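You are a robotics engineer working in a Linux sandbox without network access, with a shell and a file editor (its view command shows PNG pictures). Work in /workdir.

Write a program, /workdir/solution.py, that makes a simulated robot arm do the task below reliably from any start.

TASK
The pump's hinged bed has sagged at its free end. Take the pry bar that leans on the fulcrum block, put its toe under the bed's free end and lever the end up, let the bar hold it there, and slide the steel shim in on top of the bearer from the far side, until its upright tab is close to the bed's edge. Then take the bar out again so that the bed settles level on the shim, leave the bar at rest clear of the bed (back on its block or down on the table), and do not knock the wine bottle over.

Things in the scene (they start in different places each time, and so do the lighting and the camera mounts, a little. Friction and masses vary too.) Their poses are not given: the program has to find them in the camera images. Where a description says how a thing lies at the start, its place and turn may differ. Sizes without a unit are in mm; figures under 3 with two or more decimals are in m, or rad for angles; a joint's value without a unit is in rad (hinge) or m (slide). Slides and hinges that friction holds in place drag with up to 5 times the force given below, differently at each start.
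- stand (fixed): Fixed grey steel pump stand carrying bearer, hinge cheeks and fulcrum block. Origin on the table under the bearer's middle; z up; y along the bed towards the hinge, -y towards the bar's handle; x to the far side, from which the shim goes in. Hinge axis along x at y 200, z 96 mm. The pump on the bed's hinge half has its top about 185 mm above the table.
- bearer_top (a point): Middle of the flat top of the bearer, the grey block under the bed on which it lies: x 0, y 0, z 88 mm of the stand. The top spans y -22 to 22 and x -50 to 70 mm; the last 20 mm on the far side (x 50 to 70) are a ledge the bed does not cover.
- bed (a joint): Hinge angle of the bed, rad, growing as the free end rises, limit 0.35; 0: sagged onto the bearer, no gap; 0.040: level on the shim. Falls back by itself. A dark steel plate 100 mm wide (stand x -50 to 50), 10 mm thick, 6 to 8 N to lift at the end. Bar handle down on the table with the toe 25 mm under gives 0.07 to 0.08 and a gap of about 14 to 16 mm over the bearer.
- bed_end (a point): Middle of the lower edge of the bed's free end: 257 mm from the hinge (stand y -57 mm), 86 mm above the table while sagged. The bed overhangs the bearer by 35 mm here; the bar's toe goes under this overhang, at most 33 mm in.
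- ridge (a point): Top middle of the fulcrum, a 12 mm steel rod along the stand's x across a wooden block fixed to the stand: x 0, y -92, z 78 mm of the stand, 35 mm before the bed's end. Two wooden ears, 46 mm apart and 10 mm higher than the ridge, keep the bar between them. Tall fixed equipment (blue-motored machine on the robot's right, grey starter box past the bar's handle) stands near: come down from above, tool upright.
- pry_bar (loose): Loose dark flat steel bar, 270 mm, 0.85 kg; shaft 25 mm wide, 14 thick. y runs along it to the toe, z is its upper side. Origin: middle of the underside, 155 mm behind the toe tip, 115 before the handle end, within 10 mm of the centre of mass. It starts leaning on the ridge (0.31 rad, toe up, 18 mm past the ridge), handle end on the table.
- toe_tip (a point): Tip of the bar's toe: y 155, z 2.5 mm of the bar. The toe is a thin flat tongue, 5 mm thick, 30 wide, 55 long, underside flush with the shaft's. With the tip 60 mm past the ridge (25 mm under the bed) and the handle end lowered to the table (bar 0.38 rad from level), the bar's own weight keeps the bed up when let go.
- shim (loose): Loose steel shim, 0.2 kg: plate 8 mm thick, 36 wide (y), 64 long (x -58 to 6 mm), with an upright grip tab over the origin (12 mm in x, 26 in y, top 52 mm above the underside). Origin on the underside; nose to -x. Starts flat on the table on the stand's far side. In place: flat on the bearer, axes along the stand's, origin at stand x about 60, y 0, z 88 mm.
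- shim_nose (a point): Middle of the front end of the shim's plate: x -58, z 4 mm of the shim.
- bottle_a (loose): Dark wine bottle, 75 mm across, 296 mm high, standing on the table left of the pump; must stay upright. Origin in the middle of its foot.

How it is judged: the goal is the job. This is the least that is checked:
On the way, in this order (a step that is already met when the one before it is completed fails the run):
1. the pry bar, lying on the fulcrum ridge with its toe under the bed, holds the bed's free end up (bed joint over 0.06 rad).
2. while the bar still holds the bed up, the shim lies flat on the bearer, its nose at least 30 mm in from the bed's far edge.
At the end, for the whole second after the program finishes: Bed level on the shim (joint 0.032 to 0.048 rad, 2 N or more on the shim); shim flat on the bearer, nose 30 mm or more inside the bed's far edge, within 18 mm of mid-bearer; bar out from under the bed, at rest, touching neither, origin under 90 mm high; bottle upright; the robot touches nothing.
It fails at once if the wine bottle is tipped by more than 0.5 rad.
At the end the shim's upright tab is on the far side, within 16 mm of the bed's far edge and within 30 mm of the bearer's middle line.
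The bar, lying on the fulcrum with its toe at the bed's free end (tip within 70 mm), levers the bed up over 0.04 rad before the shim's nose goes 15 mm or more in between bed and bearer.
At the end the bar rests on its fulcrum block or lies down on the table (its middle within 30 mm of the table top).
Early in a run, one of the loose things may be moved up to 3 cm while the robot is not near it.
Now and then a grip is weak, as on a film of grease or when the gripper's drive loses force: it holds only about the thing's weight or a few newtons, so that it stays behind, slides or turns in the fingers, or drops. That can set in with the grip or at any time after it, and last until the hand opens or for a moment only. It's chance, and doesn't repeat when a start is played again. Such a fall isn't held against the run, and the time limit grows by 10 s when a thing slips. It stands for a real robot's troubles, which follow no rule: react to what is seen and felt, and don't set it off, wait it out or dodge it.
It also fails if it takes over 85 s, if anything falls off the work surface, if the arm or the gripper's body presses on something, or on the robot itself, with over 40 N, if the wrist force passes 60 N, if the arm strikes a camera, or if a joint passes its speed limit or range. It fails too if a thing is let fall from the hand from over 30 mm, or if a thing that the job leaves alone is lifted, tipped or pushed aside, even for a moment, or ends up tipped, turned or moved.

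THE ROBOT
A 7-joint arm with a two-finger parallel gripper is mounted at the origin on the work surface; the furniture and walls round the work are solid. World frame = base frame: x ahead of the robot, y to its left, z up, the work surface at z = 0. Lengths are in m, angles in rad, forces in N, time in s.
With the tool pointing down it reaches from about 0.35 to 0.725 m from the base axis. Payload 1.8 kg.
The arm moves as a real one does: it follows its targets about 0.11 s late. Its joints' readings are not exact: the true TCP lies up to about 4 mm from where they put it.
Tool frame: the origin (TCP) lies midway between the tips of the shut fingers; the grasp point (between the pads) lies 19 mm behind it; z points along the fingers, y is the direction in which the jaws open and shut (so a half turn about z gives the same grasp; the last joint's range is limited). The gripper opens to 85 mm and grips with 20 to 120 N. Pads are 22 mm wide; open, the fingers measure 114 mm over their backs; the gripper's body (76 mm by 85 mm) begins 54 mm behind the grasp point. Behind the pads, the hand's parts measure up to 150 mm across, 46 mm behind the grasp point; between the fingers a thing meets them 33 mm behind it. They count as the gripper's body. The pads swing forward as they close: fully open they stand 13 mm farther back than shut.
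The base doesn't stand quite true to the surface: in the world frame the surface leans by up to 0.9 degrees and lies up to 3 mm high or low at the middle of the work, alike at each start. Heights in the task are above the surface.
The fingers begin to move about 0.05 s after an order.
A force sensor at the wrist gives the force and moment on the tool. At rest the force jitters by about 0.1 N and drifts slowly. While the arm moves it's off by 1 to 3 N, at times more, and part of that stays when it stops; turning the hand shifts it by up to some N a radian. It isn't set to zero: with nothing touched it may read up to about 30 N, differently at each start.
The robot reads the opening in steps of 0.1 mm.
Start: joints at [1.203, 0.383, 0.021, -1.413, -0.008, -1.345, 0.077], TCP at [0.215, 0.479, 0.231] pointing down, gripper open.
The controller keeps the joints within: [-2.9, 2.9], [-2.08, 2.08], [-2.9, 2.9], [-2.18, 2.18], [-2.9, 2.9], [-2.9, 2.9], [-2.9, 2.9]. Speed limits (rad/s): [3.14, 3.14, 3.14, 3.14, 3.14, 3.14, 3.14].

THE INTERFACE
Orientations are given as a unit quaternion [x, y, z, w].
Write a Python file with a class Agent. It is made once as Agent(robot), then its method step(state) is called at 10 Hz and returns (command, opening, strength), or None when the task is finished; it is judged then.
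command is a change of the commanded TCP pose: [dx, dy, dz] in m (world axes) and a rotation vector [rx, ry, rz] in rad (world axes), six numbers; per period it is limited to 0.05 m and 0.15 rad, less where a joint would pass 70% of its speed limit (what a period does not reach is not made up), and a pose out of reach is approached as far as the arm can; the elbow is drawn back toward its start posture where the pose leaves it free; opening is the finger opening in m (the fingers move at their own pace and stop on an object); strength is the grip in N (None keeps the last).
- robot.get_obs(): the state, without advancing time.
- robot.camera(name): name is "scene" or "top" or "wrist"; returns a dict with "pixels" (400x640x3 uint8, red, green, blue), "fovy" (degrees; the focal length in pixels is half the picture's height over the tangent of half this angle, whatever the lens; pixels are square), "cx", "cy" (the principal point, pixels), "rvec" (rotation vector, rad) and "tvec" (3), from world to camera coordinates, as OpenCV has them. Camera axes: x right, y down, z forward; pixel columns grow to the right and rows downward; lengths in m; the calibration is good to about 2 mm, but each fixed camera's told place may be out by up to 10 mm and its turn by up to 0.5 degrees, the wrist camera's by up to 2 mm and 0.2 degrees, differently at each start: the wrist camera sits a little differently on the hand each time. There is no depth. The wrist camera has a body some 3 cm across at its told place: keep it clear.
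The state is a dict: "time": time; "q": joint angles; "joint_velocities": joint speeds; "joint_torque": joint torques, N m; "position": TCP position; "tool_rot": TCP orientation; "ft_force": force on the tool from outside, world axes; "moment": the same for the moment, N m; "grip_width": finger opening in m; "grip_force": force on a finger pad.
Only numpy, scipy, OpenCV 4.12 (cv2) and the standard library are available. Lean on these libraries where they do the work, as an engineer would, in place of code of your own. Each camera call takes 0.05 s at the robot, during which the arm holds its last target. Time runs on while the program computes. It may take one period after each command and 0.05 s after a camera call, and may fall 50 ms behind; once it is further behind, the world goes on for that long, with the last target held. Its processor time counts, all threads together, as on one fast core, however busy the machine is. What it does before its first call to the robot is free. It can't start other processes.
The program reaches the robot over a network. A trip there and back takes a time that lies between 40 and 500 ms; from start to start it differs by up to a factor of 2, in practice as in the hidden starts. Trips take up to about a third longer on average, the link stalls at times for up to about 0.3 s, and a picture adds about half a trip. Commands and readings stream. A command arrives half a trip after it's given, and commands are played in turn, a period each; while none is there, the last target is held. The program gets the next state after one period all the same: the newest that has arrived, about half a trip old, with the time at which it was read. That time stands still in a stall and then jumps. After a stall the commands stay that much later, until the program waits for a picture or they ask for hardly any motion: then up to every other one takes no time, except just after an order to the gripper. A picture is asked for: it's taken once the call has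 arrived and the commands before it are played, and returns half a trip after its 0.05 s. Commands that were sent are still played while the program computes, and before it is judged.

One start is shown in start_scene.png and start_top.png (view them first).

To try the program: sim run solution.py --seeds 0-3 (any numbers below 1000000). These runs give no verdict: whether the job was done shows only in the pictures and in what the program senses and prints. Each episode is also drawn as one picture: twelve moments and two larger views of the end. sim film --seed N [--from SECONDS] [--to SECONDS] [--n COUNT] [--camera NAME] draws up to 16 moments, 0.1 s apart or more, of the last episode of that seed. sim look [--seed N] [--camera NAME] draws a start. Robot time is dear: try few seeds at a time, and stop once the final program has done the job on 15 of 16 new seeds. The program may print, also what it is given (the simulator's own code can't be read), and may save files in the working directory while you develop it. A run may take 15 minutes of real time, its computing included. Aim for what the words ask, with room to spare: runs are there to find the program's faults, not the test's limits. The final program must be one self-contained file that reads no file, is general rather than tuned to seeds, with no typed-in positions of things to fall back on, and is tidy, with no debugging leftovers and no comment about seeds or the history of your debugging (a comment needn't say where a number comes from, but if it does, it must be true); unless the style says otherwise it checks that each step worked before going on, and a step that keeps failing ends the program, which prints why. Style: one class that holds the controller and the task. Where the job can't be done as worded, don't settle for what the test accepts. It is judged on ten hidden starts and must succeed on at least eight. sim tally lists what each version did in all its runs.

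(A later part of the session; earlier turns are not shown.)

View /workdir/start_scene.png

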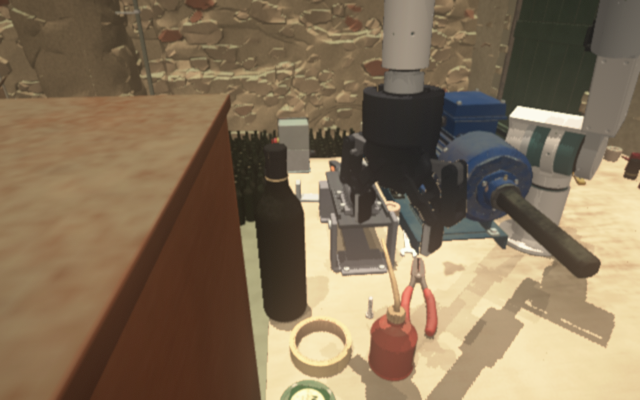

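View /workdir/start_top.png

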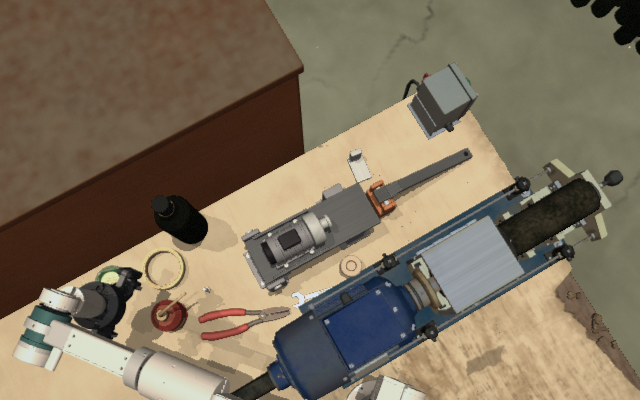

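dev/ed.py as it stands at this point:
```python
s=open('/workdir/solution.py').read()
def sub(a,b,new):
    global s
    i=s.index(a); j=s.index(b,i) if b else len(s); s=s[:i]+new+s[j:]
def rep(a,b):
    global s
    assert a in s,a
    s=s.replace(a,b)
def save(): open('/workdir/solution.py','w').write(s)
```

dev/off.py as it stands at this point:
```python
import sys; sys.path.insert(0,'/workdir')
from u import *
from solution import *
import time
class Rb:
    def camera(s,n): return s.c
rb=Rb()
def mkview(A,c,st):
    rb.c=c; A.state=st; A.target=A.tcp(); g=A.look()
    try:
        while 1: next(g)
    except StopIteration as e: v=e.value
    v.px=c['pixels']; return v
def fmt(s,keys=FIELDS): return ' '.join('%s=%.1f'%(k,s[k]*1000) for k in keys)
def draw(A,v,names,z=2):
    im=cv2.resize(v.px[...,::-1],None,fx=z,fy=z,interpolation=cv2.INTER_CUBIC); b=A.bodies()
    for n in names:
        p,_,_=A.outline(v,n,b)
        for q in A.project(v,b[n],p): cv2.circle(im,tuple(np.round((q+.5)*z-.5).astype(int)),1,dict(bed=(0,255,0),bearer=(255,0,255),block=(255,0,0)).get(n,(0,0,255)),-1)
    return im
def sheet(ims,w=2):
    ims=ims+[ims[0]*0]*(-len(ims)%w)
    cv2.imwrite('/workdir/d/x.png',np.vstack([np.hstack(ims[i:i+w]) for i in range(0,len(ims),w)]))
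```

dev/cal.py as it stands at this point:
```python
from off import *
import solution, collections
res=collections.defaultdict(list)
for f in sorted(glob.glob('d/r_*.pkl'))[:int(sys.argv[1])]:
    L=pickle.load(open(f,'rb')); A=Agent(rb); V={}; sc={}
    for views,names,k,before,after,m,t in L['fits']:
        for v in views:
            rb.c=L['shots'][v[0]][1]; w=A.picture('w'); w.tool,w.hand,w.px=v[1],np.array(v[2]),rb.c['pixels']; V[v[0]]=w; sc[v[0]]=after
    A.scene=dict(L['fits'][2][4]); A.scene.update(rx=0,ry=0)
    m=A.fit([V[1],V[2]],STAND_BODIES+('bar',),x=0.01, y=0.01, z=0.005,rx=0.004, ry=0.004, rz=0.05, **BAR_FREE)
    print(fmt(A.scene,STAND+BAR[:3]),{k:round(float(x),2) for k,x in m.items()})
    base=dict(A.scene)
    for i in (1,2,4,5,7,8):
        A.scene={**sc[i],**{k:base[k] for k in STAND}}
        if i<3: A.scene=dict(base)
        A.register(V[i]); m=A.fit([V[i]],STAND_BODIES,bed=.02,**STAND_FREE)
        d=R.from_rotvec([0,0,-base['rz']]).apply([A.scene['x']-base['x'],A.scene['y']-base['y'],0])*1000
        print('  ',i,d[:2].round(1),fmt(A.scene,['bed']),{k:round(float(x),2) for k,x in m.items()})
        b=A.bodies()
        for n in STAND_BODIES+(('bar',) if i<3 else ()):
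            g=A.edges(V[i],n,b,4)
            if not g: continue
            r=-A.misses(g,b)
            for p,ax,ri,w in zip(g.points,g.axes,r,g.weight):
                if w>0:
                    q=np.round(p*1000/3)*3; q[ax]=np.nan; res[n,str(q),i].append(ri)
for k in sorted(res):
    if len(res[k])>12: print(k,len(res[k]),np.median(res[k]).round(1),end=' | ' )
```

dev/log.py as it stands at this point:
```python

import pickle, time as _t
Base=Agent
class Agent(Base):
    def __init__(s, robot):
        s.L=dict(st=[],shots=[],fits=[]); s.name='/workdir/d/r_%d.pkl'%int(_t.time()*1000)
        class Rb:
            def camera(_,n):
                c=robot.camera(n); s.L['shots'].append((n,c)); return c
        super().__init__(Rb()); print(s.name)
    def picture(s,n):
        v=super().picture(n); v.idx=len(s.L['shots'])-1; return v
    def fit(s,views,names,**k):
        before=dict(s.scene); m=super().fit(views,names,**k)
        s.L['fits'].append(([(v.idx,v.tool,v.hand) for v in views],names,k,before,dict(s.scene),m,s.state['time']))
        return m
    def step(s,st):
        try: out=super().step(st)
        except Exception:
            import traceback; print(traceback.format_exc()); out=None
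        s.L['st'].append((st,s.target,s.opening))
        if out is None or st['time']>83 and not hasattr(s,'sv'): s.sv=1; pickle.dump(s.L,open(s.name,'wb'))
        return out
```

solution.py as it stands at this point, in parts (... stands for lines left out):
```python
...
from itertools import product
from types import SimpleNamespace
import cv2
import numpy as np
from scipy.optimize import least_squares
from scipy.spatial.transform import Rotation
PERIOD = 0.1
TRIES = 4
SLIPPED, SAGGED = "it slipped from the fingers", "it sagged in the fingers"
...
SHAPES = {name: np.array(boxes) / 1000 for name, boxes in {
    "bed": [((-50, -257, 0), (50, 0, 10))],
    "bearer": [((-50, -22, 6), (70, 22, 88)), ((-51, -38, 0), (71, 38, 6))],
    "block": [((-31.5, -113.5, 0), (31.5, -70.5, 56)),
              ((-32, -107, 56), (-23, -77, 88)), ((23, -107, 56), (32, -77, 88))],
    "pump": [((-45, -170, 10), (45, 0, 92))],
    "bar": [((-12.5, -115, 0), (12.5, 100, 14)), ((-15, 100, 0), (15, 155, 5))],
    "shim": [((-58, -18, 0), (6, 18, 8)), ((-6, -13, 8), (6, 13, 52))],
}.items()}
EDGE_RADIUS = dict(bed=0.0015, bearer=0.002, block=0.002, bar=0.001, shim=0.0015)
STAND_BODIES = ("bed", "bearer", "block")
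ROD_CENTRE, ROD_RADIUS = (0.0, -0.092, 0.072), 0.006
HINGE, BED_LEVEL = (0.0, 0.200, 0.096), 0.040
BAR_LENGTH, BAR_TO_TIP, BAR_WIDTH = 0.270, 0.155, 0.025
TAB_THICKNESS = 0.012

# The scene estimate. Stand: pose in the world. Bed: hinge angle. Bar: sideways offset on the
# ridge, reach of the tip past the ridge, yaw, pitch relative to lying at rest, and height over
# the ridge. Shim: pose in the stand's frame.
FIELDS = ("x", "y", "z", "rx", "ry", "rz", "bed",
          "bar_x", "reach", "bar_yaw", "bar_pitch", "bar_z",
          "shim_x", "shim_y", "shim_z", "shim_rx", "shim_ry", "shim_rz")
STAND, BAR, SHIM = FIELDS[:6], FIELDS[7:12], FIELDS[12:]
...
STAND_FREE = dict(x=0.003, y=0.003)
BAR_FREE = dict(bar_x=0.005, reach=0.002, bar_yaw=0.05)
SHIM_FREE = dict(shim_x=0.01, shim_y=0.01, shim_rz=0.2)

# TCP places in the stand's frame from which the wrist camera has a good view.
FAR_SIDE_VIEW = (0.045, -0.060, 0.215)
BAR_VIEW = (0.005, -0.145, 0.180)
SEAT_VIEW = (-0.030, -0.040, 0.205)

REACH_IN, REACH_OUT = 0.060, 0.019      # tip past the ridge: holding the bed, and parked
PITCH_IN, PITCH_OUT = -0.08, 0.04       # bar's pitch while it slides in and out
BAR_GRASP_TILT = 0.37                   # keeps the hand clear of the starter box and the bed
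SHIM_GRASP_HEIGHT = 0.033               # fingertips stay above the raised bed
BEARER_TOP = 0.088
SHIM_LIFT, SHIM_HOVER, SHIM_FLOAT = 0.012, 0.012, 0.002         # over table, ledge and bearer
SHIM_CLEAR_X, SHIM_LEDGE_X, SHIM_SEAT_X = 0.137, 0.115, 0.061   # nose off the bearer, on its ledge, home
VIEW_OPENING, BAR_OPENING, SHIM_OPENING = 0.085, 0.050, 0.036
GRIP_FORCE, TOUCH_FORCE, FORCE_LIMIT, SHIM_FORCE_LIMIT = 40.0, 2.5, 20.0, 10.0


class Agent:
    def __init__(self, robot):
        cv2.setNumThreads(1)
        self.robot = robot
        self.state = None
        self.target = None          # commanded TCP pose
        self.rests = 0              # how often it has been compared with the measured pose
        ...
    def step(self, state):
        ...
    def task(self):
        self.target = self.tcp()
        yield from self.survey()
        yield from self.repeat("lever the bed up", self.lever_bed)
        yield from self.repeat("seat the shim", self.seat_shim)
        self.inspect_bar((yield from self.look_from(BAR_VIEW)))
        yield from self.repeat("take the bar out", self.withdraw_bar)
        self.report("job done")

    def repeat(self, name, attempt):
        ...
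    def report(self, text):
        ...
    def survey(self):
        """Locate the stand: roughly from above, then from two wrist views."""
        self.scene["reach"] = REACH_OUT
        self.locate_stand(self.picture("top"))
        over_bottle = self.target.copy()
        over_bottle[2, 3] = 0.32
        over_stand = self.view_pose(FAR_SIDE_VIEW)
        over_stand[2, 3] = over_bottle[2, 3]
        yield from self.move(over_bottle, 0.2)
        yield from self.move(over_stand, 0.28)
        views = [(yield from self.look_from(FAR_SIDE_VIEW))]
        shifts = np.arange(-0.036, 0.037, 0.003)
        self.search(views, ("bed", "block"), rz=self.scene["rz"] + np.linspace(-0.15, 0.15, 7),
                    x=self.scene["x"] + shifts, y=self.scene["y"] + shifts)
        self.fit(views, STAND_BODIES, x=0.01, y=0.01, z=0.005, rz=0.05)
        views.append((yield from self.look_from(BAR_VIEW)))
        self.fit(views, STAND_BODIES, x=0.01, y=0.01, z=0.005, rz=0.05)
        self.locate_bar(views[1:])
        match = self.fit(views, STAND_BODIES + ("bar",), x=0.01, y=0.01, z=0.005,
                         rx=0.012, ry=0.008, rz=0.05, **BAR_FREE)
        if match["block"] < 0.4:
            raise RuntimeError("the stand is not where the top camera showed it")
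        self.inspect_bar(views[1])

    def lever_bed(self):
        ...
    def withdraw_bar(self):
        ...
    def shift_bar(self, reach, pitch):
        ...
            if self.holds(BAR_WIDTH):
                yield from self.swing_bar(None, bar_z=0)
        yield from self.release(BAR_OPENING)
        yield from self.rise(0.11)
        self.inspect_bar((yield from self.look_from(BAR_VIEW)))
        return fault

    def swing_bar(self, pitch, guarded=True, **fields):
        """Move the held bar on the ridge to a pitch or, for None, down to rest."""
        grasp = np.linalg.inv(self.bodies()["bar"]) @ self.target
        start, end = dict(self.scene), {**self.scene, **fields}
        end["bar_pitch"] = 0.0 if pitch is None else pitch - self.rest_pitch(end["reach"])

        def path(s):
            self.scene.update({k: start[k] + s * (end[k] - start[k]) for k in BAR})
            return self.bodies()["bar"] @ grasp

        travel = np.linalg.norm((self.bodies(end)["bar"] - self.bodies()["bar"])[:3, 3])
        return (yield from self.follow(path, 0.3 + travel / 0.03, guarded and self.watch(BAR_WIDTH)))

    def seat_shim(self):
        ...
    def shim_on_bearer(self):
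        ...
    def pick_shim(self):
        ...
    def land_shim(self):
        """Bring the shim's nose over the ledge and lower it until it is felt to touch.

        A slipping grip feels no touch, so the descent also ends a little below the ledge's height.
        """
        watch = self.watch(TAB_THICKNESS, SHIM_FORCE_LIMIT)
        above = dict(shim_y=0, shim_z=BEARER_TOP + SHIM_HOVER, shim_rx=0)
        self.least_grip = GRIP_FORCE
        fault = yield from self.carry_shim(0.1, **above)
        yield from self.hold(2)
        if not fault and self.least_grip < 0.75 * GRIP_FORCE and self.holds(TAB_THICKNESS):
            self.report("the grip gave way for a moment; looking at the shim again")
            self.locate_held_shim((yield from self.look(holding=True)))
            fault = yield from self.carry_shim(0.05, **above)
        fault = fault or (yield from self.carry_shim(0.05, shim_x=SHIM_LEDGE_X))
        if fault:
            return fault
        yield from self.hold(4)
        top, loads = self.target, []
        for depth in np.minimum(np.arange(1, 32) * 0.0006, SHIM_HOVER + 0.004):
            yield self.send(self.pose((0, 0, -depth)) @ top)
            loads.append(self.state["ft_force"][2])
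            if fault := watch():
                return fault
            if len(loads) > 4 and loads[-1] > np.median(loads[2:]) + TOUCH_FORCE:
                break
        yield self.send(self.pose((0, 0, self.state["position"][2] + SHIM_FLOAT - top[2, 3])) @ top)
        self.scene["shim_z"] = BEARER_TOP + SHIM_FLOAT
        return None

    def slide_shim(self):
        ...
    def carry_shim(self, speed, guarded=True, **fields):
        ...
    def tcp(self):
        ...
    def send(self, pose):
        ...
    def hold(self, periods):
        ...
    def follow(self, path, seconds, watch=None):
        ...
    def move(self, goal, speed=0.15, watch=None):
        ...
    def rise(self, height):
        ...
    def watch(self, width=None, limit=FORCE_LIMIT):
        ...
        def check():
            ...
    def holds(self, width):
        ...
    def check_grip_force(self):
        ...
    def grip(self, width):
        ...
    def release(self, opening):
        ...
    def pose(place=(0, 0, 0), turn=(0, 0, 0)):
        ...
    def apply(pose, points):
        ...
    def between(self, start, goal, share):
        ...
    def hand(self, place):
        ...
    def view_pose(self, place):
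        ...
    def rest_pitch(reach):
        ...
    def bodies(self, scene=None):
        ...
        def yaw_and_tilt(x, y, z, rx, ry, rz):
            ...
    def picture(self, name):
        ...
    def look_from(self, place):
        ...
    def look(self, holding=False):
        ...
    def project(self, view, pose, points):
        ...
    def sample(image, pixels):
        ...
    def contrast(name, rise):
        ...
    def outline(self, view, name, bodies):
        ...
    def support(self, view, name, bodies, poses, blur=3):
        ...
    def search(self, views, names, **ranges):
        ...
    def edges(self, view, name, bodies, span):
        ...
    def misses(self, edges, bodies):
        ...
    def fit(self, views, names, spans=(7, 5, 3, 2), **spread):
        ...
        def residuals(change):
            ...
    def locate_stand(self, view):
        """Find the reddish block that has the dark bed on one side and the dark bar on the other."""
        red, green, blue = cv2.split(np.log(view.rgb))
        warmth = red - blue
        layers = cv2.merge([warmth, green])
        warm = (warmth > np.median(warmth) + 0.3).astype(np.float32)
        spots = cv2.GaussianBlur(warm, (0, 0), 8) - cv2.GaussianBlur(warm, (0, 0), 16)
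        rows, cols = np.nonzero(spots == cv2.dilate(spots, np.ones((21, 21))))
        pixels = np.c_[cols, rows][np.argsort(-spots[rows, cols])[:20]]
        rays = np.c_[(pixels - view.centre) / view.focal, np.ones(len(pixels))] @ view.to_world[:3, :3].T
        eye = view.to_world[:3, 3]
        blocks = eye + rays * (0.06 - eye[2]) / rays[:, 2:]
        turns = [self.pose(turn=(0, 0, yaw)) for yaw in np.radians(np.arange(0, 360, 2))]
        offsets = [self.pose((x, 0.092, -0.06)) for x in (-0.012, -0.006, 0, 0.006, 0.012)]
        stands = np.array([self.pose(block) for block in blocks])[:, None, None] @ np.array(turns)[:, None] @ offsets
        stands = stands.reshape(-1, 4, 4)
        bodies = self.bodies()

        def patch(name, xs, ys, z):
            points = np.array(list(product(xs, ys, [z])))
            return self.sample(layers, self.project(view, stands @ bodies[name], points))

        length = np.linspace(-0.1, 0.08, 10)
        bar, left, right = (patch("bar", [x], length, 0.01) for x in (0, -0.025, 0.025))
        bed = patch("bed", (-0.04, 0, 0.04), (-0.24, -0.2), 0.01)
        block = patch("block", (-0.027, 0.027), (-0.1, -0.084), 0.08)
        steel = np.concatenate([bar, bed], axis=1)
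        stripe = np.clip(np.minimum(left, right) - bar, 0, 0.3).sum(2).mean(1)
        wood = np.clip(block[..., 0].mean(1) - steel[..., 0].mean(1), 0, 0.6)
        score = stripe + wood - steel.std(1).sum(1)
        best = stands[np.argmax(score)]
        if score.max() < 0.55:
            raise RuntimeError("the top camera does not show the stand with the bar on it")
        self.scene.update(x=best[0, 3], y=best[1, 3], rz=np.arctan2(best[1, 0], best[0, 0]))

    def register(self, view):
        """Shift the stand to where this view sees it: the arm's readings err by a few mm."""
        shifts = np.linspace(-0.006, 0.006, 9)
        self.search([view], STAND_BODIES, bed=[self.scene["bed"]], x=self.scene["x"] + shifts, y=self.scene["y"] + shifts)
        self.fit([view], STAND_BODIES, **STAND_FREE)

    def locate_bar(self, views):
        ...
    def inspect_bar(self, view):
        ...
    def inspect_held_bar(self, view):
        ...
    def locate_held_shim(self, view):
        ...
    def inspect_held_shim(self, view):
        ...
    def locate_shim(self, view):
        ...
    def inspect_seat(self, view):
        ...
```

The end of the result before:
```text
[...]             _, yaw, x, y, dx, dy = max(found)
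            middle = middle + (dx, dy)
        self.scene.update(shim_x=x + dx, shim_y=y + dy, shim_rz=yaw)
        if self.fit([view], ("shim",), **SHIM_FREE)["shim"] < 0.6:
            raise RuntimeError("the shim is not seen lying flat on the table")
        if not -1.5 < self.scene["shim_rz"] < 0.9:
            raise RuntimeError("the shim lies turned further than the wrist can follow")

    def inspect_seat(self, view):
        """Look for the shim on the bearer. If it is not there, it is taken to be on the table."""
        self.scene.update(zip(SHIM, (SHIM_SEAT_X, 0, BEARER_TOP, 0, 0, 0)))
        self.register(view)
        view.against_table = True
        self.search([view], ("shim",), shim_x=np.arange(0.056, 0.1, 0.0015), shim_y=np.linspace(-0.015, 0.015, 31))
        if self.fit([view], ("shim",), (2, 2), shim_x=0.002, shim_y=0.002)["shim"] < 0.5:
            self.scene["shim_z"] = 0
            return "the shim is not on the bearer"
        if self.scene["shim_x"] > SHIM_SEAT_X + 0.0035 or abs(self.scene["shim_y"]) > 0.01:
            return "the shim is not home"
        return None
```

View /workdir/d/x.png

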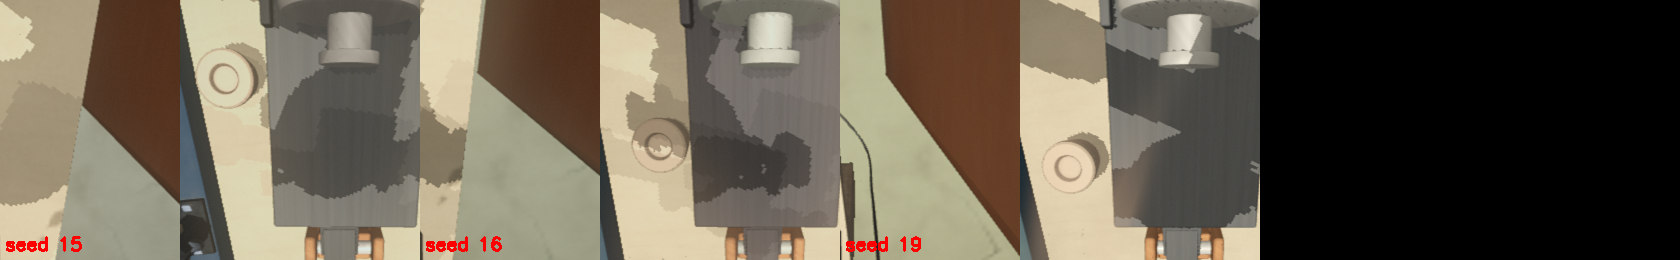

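```bash
cd /workdir; sed -i 's/def fit(s,views,names,\*\*k)/def fit(s,views,names,*a,**k)/; s/super().fit(views,names,\*\*k)/super().fit(views,names,*a,**k)/' dev/log.py
python3 - <<'E'
import sys; sys.path.insert(0,'dev')
from ed import *
rep('''        self.scene["shim_z"] = BEARER_TOP + SHIM_FLOAT
''','''        self.scene["shim_z"] = BEARER_TOP + SHIM_FLOAT
        yield from self.hold(6)
''')
sub("REACH_IN, REACH_OUT","\n\nclass Agent",'''REACH_IN, REACH_OUT = 0.060, 0.019      # tip past the ridge: holding the bed, and parked
PITCH_IN, PITCH_OUT = -0.08, 0.04       # bar's pitch while it slides in and out
BAR_GRASP_TILT = 0.37                   # keeps the hand clear of the starter box and the bed
SHIM_GRASP_HEIGHT = 0.033               # fingertips stay above the raised bed
TRANSIT_HEIGHT = 0.32                   # fingertips pass above the bottle
# The shim's height over the table, over the ledge before landing, and over the bearer while sliding.
SHIM_LIFT, SHIM_HOVER, SHIM_FLOAT = 0.012, 0.012, 0.002
# The shim's x in the stand's frame: nose clear of the bearer, nose on the ledge, and home.
SHIM_CLEAR_X, SHIM_LEDGE_X, SHIM_SEAT_X = 0.137, 0.117, 0.061
VIEW_OPENING, BAR_OPENING, SHIM_OPENING = 0.085, 0.050, 0.036
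GRIP_FORCE, TOUCH_FORCE, FORCE_LIMIT, SHIM_FORCE_LIMIT = 40.0, 2.5, 20.0, 10.0
''')
rep("TAB_THICKNESS = 0.012\n","TAB_THICKNESS, BEARER_TOP = 0.012, 0.088\n")
rep('''        over_bottle[2, 3] = 0.32
        over_stand = self.view_pose(FAR_SIDE_VIEW)
        over_stand[2, 3] = over_bottle[2, 3]
''','''        over_stand = self.view_pose(FAR_SIDE_VIEW)
        over_bottle[2, 3] = over_stand[2, 3] = TRANSIT_HEIGHT
''')
rep('''        self.report("job done")''','''        self.report("job done: bed at {bed:.3f} rad, bar's tip {reach:.3f} m past the ridge, "
                    "shim at x {shim_x:.3f}, y {shim_y:.3f} m".format(**self.scene))''')
rep('''        yield from self.repeat("take the bar out"''','''        self.report(f"the bar holds the bed at {self.scene['bed']:.3f} rad")
        yield from self.repeat("take the bar out"''')
rep('''        self.search([view], STAND_BODIES, bed=[self.scene["bed"]], x=self.scene["x"] + shifts, y''','''        self.search([view], STAND_BODIES, bed=[self.scene["bed"]],
                    x=self.scene["x"] + shifts, y''')
rep("def swing_bar(self, pitch, guarded=True","def swing_bar(self, pitch, guarded=True")
save()
E
awk 'length>120' solution.py; python3 -c "import solution"; sim run solution.py --seeds 100-107 | tee d/f1.txt | grep -vE 'printed:|: ok$'
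```

```text
seed 100: ran (52.05 s, 0.97 s of it while the program computed)
  peaks (forces smoothed over 0.04 s; joint_speed as a share of its limit): {'wrist_N': 8.46, 'joint_speed': 0.54}
     40.1 s  the bar holds the bed at 0.079 rad
     50.7 s  job done: bed at 0.038 rad, bar's tip 0.019 m past the ridge, shim at x 0.061, y 0.001 m
seed 101: ran (51.89 s, 0.88 s of it while the program computed)
  peaks (forces smoothed over 0.04 s; joint_speed as a share of its limit): {'wrist_N': 8.46, 'joint_speed': 0.51}
     40.2 s  the bar holds the bed at 0.079 rad
     50.5 s  job done: bed at 0.039 rad, bar's tip 0.019 m past the ridge, shim at x 0.061, y 0.000 m
seed 102: ran (1.47 s, 0.06 s of it while the program computed)
  peaks (forces smoothed over 0.04 s; joint_speed as a share of its limit): {'wrist_N': 0.22, 'joint_speed': 0.01}
    Stopped at 0.0 s: the top camera does not show the stand with the bar on it
seed 103: ran (51.16 s, 0.79 s of it while the program computed)
  peaks (forces smoothed over 0.04 s; joint_speed as a share of its limit): {'wrist_N': 8.52, 'joint_speed': 0.55}
     39.5 s  the bar holds the bed at 0.070 rad
     49.8 s  job done: bed at 0.037 rad, bar's tip 0.019 m past the ridge, shim at x 0.061, y 0.001 m
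seed 104: ran (49.7 s, 0.62 s of it while the program computed)
  peaks (forces smoothed over 0.04 s; joint_speed as a share of its limit): {'wrist_N': 8.6, 'joint_speed': 0.47}
     37.9 s  the bar holds the bed at 0.072 rad
     48.4 s  job done: bed at 0.037 rad, bar's tip 0.019 m past the ridge, shim at x 0.060, y 0.000 m
seed 105: ran (51.2 s, 0.75 s of it while the program computed)
  peaks (forces smoothed over 0.04 s; joint_speed as a share of its limit): {'wrist_N': 9.18, 'joint_speed': 0.48}
     39.5 s  the bar holds the bed at 0.076 rad
     49.9 s  job done: bed at 0.038 rad, bar's tip 0.019 m past the ridge, shim at x 0.062, y -0.000 m
seed 106: ran (52.08 s, 0.55 s of it while the program computed)
  peaks (forces smoothed over 0.04 s; joint_speed as a share of its limit): {'wrist_N': 8.56, 'joint_speed': 0.51}
     40.2 s  the bar holds the bed at 0.075 rad
     50.7 s  job done: bed at 0.039 rad, bar's tip 0.019 m past the ridge, shim at x 0.060, y 0.001 m
seed 107: ran (51.15 s, 1.15 s of it while the program computed)
  peaks (forces smoothed over 0.04 s; joint_speed as a share of its limit): {'wrist_N': 15.92, 'joint_speed': 0.53}
     39.4 s  the bar holds the bed at 0.078 rad
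     49.8 s  job done: bed at 0.039 rad, bar's tip 0.020 m past the ridge, shim at x 0.061, y 0.002 m
seed 100 drawn, picture: /workdir/pics/film_47_100.png
seed 101 drawn, picture: /workdir/pics/film_47_101.png
seed 103 drawn, picture: /workdir/pics/film_47_103.png
seed 104 drawn, picture: /workdir/pics/film_47_104.png
seed 105 drawn, picture: /workdir/pics/film_47_105.png
seed 106 drawn, picture: /workdir/pics/film_47_106.png
seed 107 drawn, picture: /workdir/pics/film_47_107.png
8 run
```

```bash
cd /workdir; mkdir -p d/looks; for s in 102 $(seq 200 259); do p=$(sim look --seed $s --camera top | awk '{print $2}'); cp $p d/looks/$s.png; done; ls d/looks | wc -l
cat > dev/co.py <<'E'
from off import *
import solution, inspect, textwrap
c0=pickle.load(open(sorted(glob.glob('d/top_*'))[0],'rb'))['top']
src=textwrap.dedent(inspect.getsource(Agent.locate_stand))
src=src[:src.index('    if score.max() <')]+'    return best,score.max(),score[np.linalg.norm(stands[:,:2,3]-best[:2,3],axis=1)>.05].max()\n'
exec(src,solution.__dict__); ims=[]; rows=[]
for f in sorted(glob.glob('d/looks/*.png')):
    rb.c={**c0,'pixels':cv2.imread(f)[...,::-1].copy()}; A=Agent(rb); A.scene['reach']=.019; v=A.picture('t')
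    b,s,s2=solution.locate_stand(A,v); im=cv2.imread(f)
    for q in A.project(v,b,np.array([[x,y,.09] for x in (-.05,.05) for y in (-.057,0,.1,.2)]+[[0,-.092,.08],[0,-.33,.01]])): cv2.circle(im,tuple(q.astype(int)),2,(0,255,0),-1)
    im=im[100:310,220:540].copy(); cv2.putText(im,'%s %.2f %.2f'%(f[8:-4],s,s2),(5,20),0,.6,(0,255,255),2); rows.append((s-s2,f,s,s2,np.degrees(np.arctan2(b[1,0],b[0,0])),im))
rows.sort(key=lambda r:r[0])
for r in rows[:10]: print(r[:5])
print('min score',min(r[2] for r in rows),'yaw',min(r[4] for r in rows),max(r[4] for r in rows))
sheet([r[5] for r in rows[:20]],5)
E
python3 dev/co.py
```

View /workdir/d/x.png

```text
61
(np.float32(0.0032459944), 'd/looks/224.png', np.float32(0.23278657), np.float32(0.22954057), np.float64(-98.00000000000003))
(np.float32(0.005725339), 'd/looks/227.png', np.float32(0.16656846), np.float32(0.16084312), np.float64(-82.0))
(np.float32(0.01774785), 'd/looks/228.png', np.float32(0.22913098), np.float32(0.21138313), np.float64(22.0))
(np.float32(0.03441459), 'd/looks/206.png', np.float32(0.30386615), np.float32(0.26945156), np.float64(-66.00000000000003))
(np.float32(0.09560476), 'd/looks/220.png', np.float32(0.2233849), np.float32(0.12778014), np.float64(-98.00000000000003))
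(np.float32(0.09921941), 'd/looks/254.png', np.float32(0.37696338), np.float32(0.27774397), np.float64(-105.99999999999999))
(np.float32(0.107898206), 'd/looks/209.png', np.float32(0.37499171), np.float32(0.2670935), np.float64(-105.99999999999999))
(np.float32(0.14838389), 'd/looks/212.png', np.float32(0.4128095), np.float32(0.2644256), np.float64(-114.0))
(np.float32(0.16771594), 'd/looks/102.png', np.float32(0.2705492), np.float32(0.10283327), np.float64(-100.0))
(np.float32(0.30785203), 'd/looks/219.png', np.float32(0.5767193), np.float32(0.26886725), np.float64(34.00000000000001))
min score 0.16656846 yaw -114.0 38.0
```

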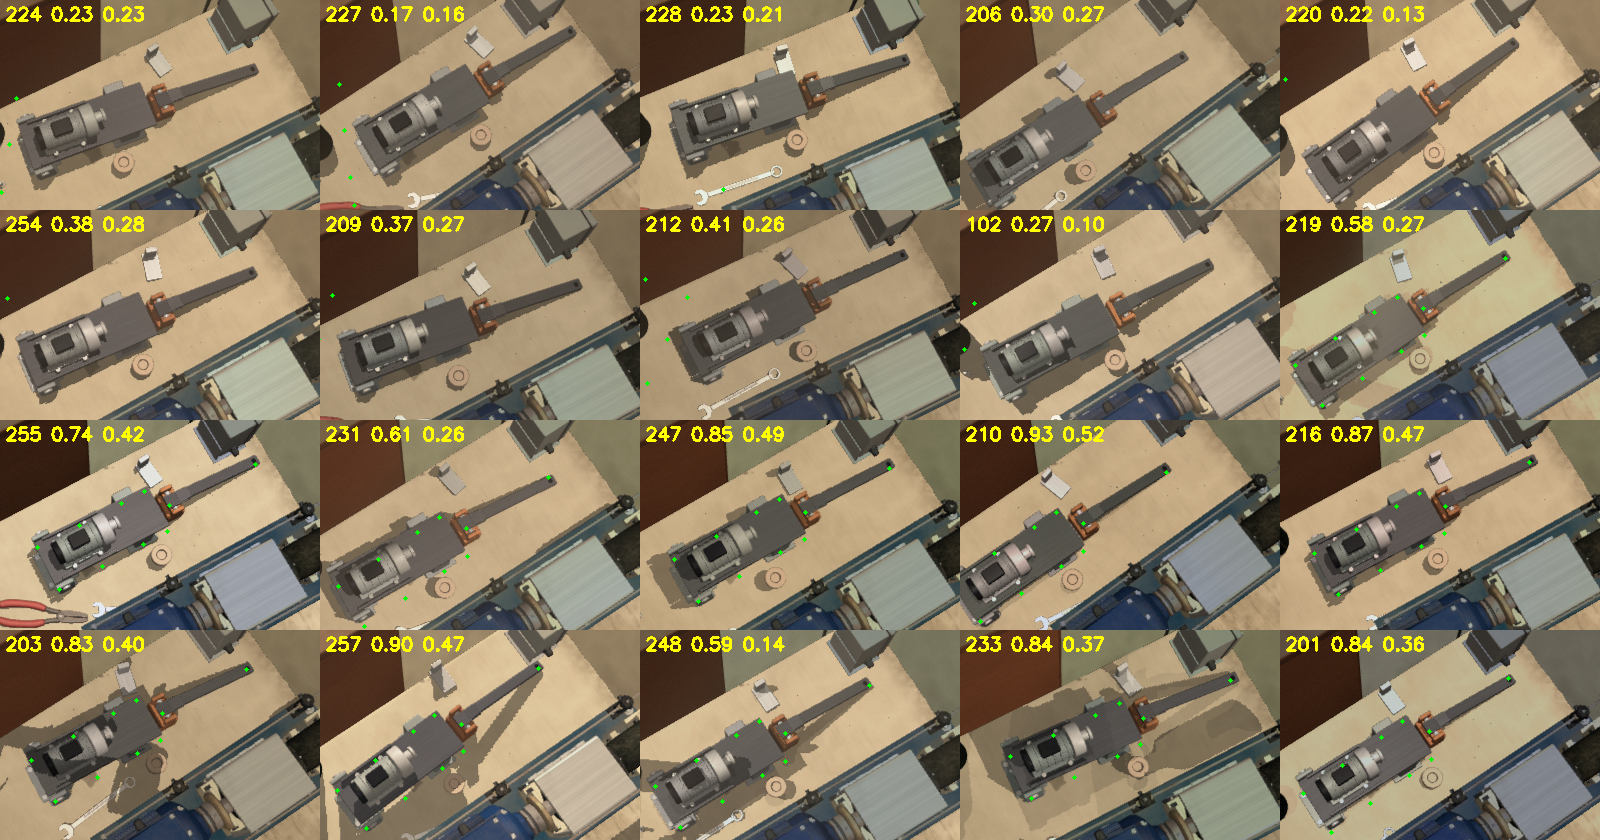

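```bash
cd /workdir; python3 - <<'E'
import sys; sys.path.insert(0,'dev')
from ed import *
rep('''        warm = (warmth > np.median(warmth) + 0.3).astype(np.float32)
        spots = cv2.GaussianBlur(warm, (0, 0), 8) - cv2.GaussianBlur(warm, (0, 0), 16)
''','''        warm = np.clip(warmth - np.median(warmth), 0.15, 0.5)
        block_sized = cv2.morphologyEx(warm, cv2.MORPH_TOPHAT, cv2.getStructuringElement(cv2.MORPH_ELLIPSE, (25, 25)))
        spots = cv2.GaussianBlur(block_sized, (0, 0), 9)
''')
save()
E
sed -i "s/return best,score.max(),/print(int(np.argmax(score)\/\/900),end=\" \");return best,score.max(),/" dev/co.py; python3 dev/co.py
```

View /workdir/d/x.png

```text
2 1 1 1 2 1 1 0 3 1 0 2 1 0 2 3 2 1 2 2 2 0 4 1 3 0 1 1 14 14 1 1 1 1 1 0 2 1 1 1 1 3 2 1 2 2 2 2 3 5 2 3 1 1 2 19 2 2 2 1 3 (np.float32(0.023383424), 'd/looks/220.png', np.float32(0.25197875), np.float32(0.22859533), np.float64(-98.00000000000003))
(np.float32(0.03441459), 'd/looks/206.png', np.float32(0.30386615), np.float32(0.26945156), np.float64(-66.00000000000003))
(np.float32(0.053374708), 'd/looks/224.png', np.float32(0.32990938), np.float32(0.27653468), np.float64(-96.0))
(np.float32(0.058253884), 'd/looks/209.png', np.float32(0.3471202), np.float32(0.2888663), np.float64(-105.99999999999999))
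(np.float32(0.12205127), 'd/looks/212.png', np.float32(0.38845506), np.float32(0.2664038), np.float64(-118.00000000000001))
(np.float32(0.34559947), 'd/looks/219.png', np.float32(0.6963717), np.float32(0.3507722), np.float64(36.0))
(np.float32(0.4183784), 'd/looks/228.png', np.float32(0.7647963), np.float32(0.3464179), np.float64(20.0))
(np.float32(0.45027244), 'd/looks/254.png', np.float32(0.8075136), np.float32(0.35724115), np.float64(24.000000000000004))
(np.float32(0.4996017), 'd/looks/213.png', np.float32(0.85388327), np.float32(0.35428157), np.float64(25.999999999999996))
(np.float32(0.53392315), 'd/looks/205.png', np.float32(0.990384), np.float32(0.45646083), np.float64(22.0))
min score 0.25197875 yaw -118.00000000000001 38.0
```

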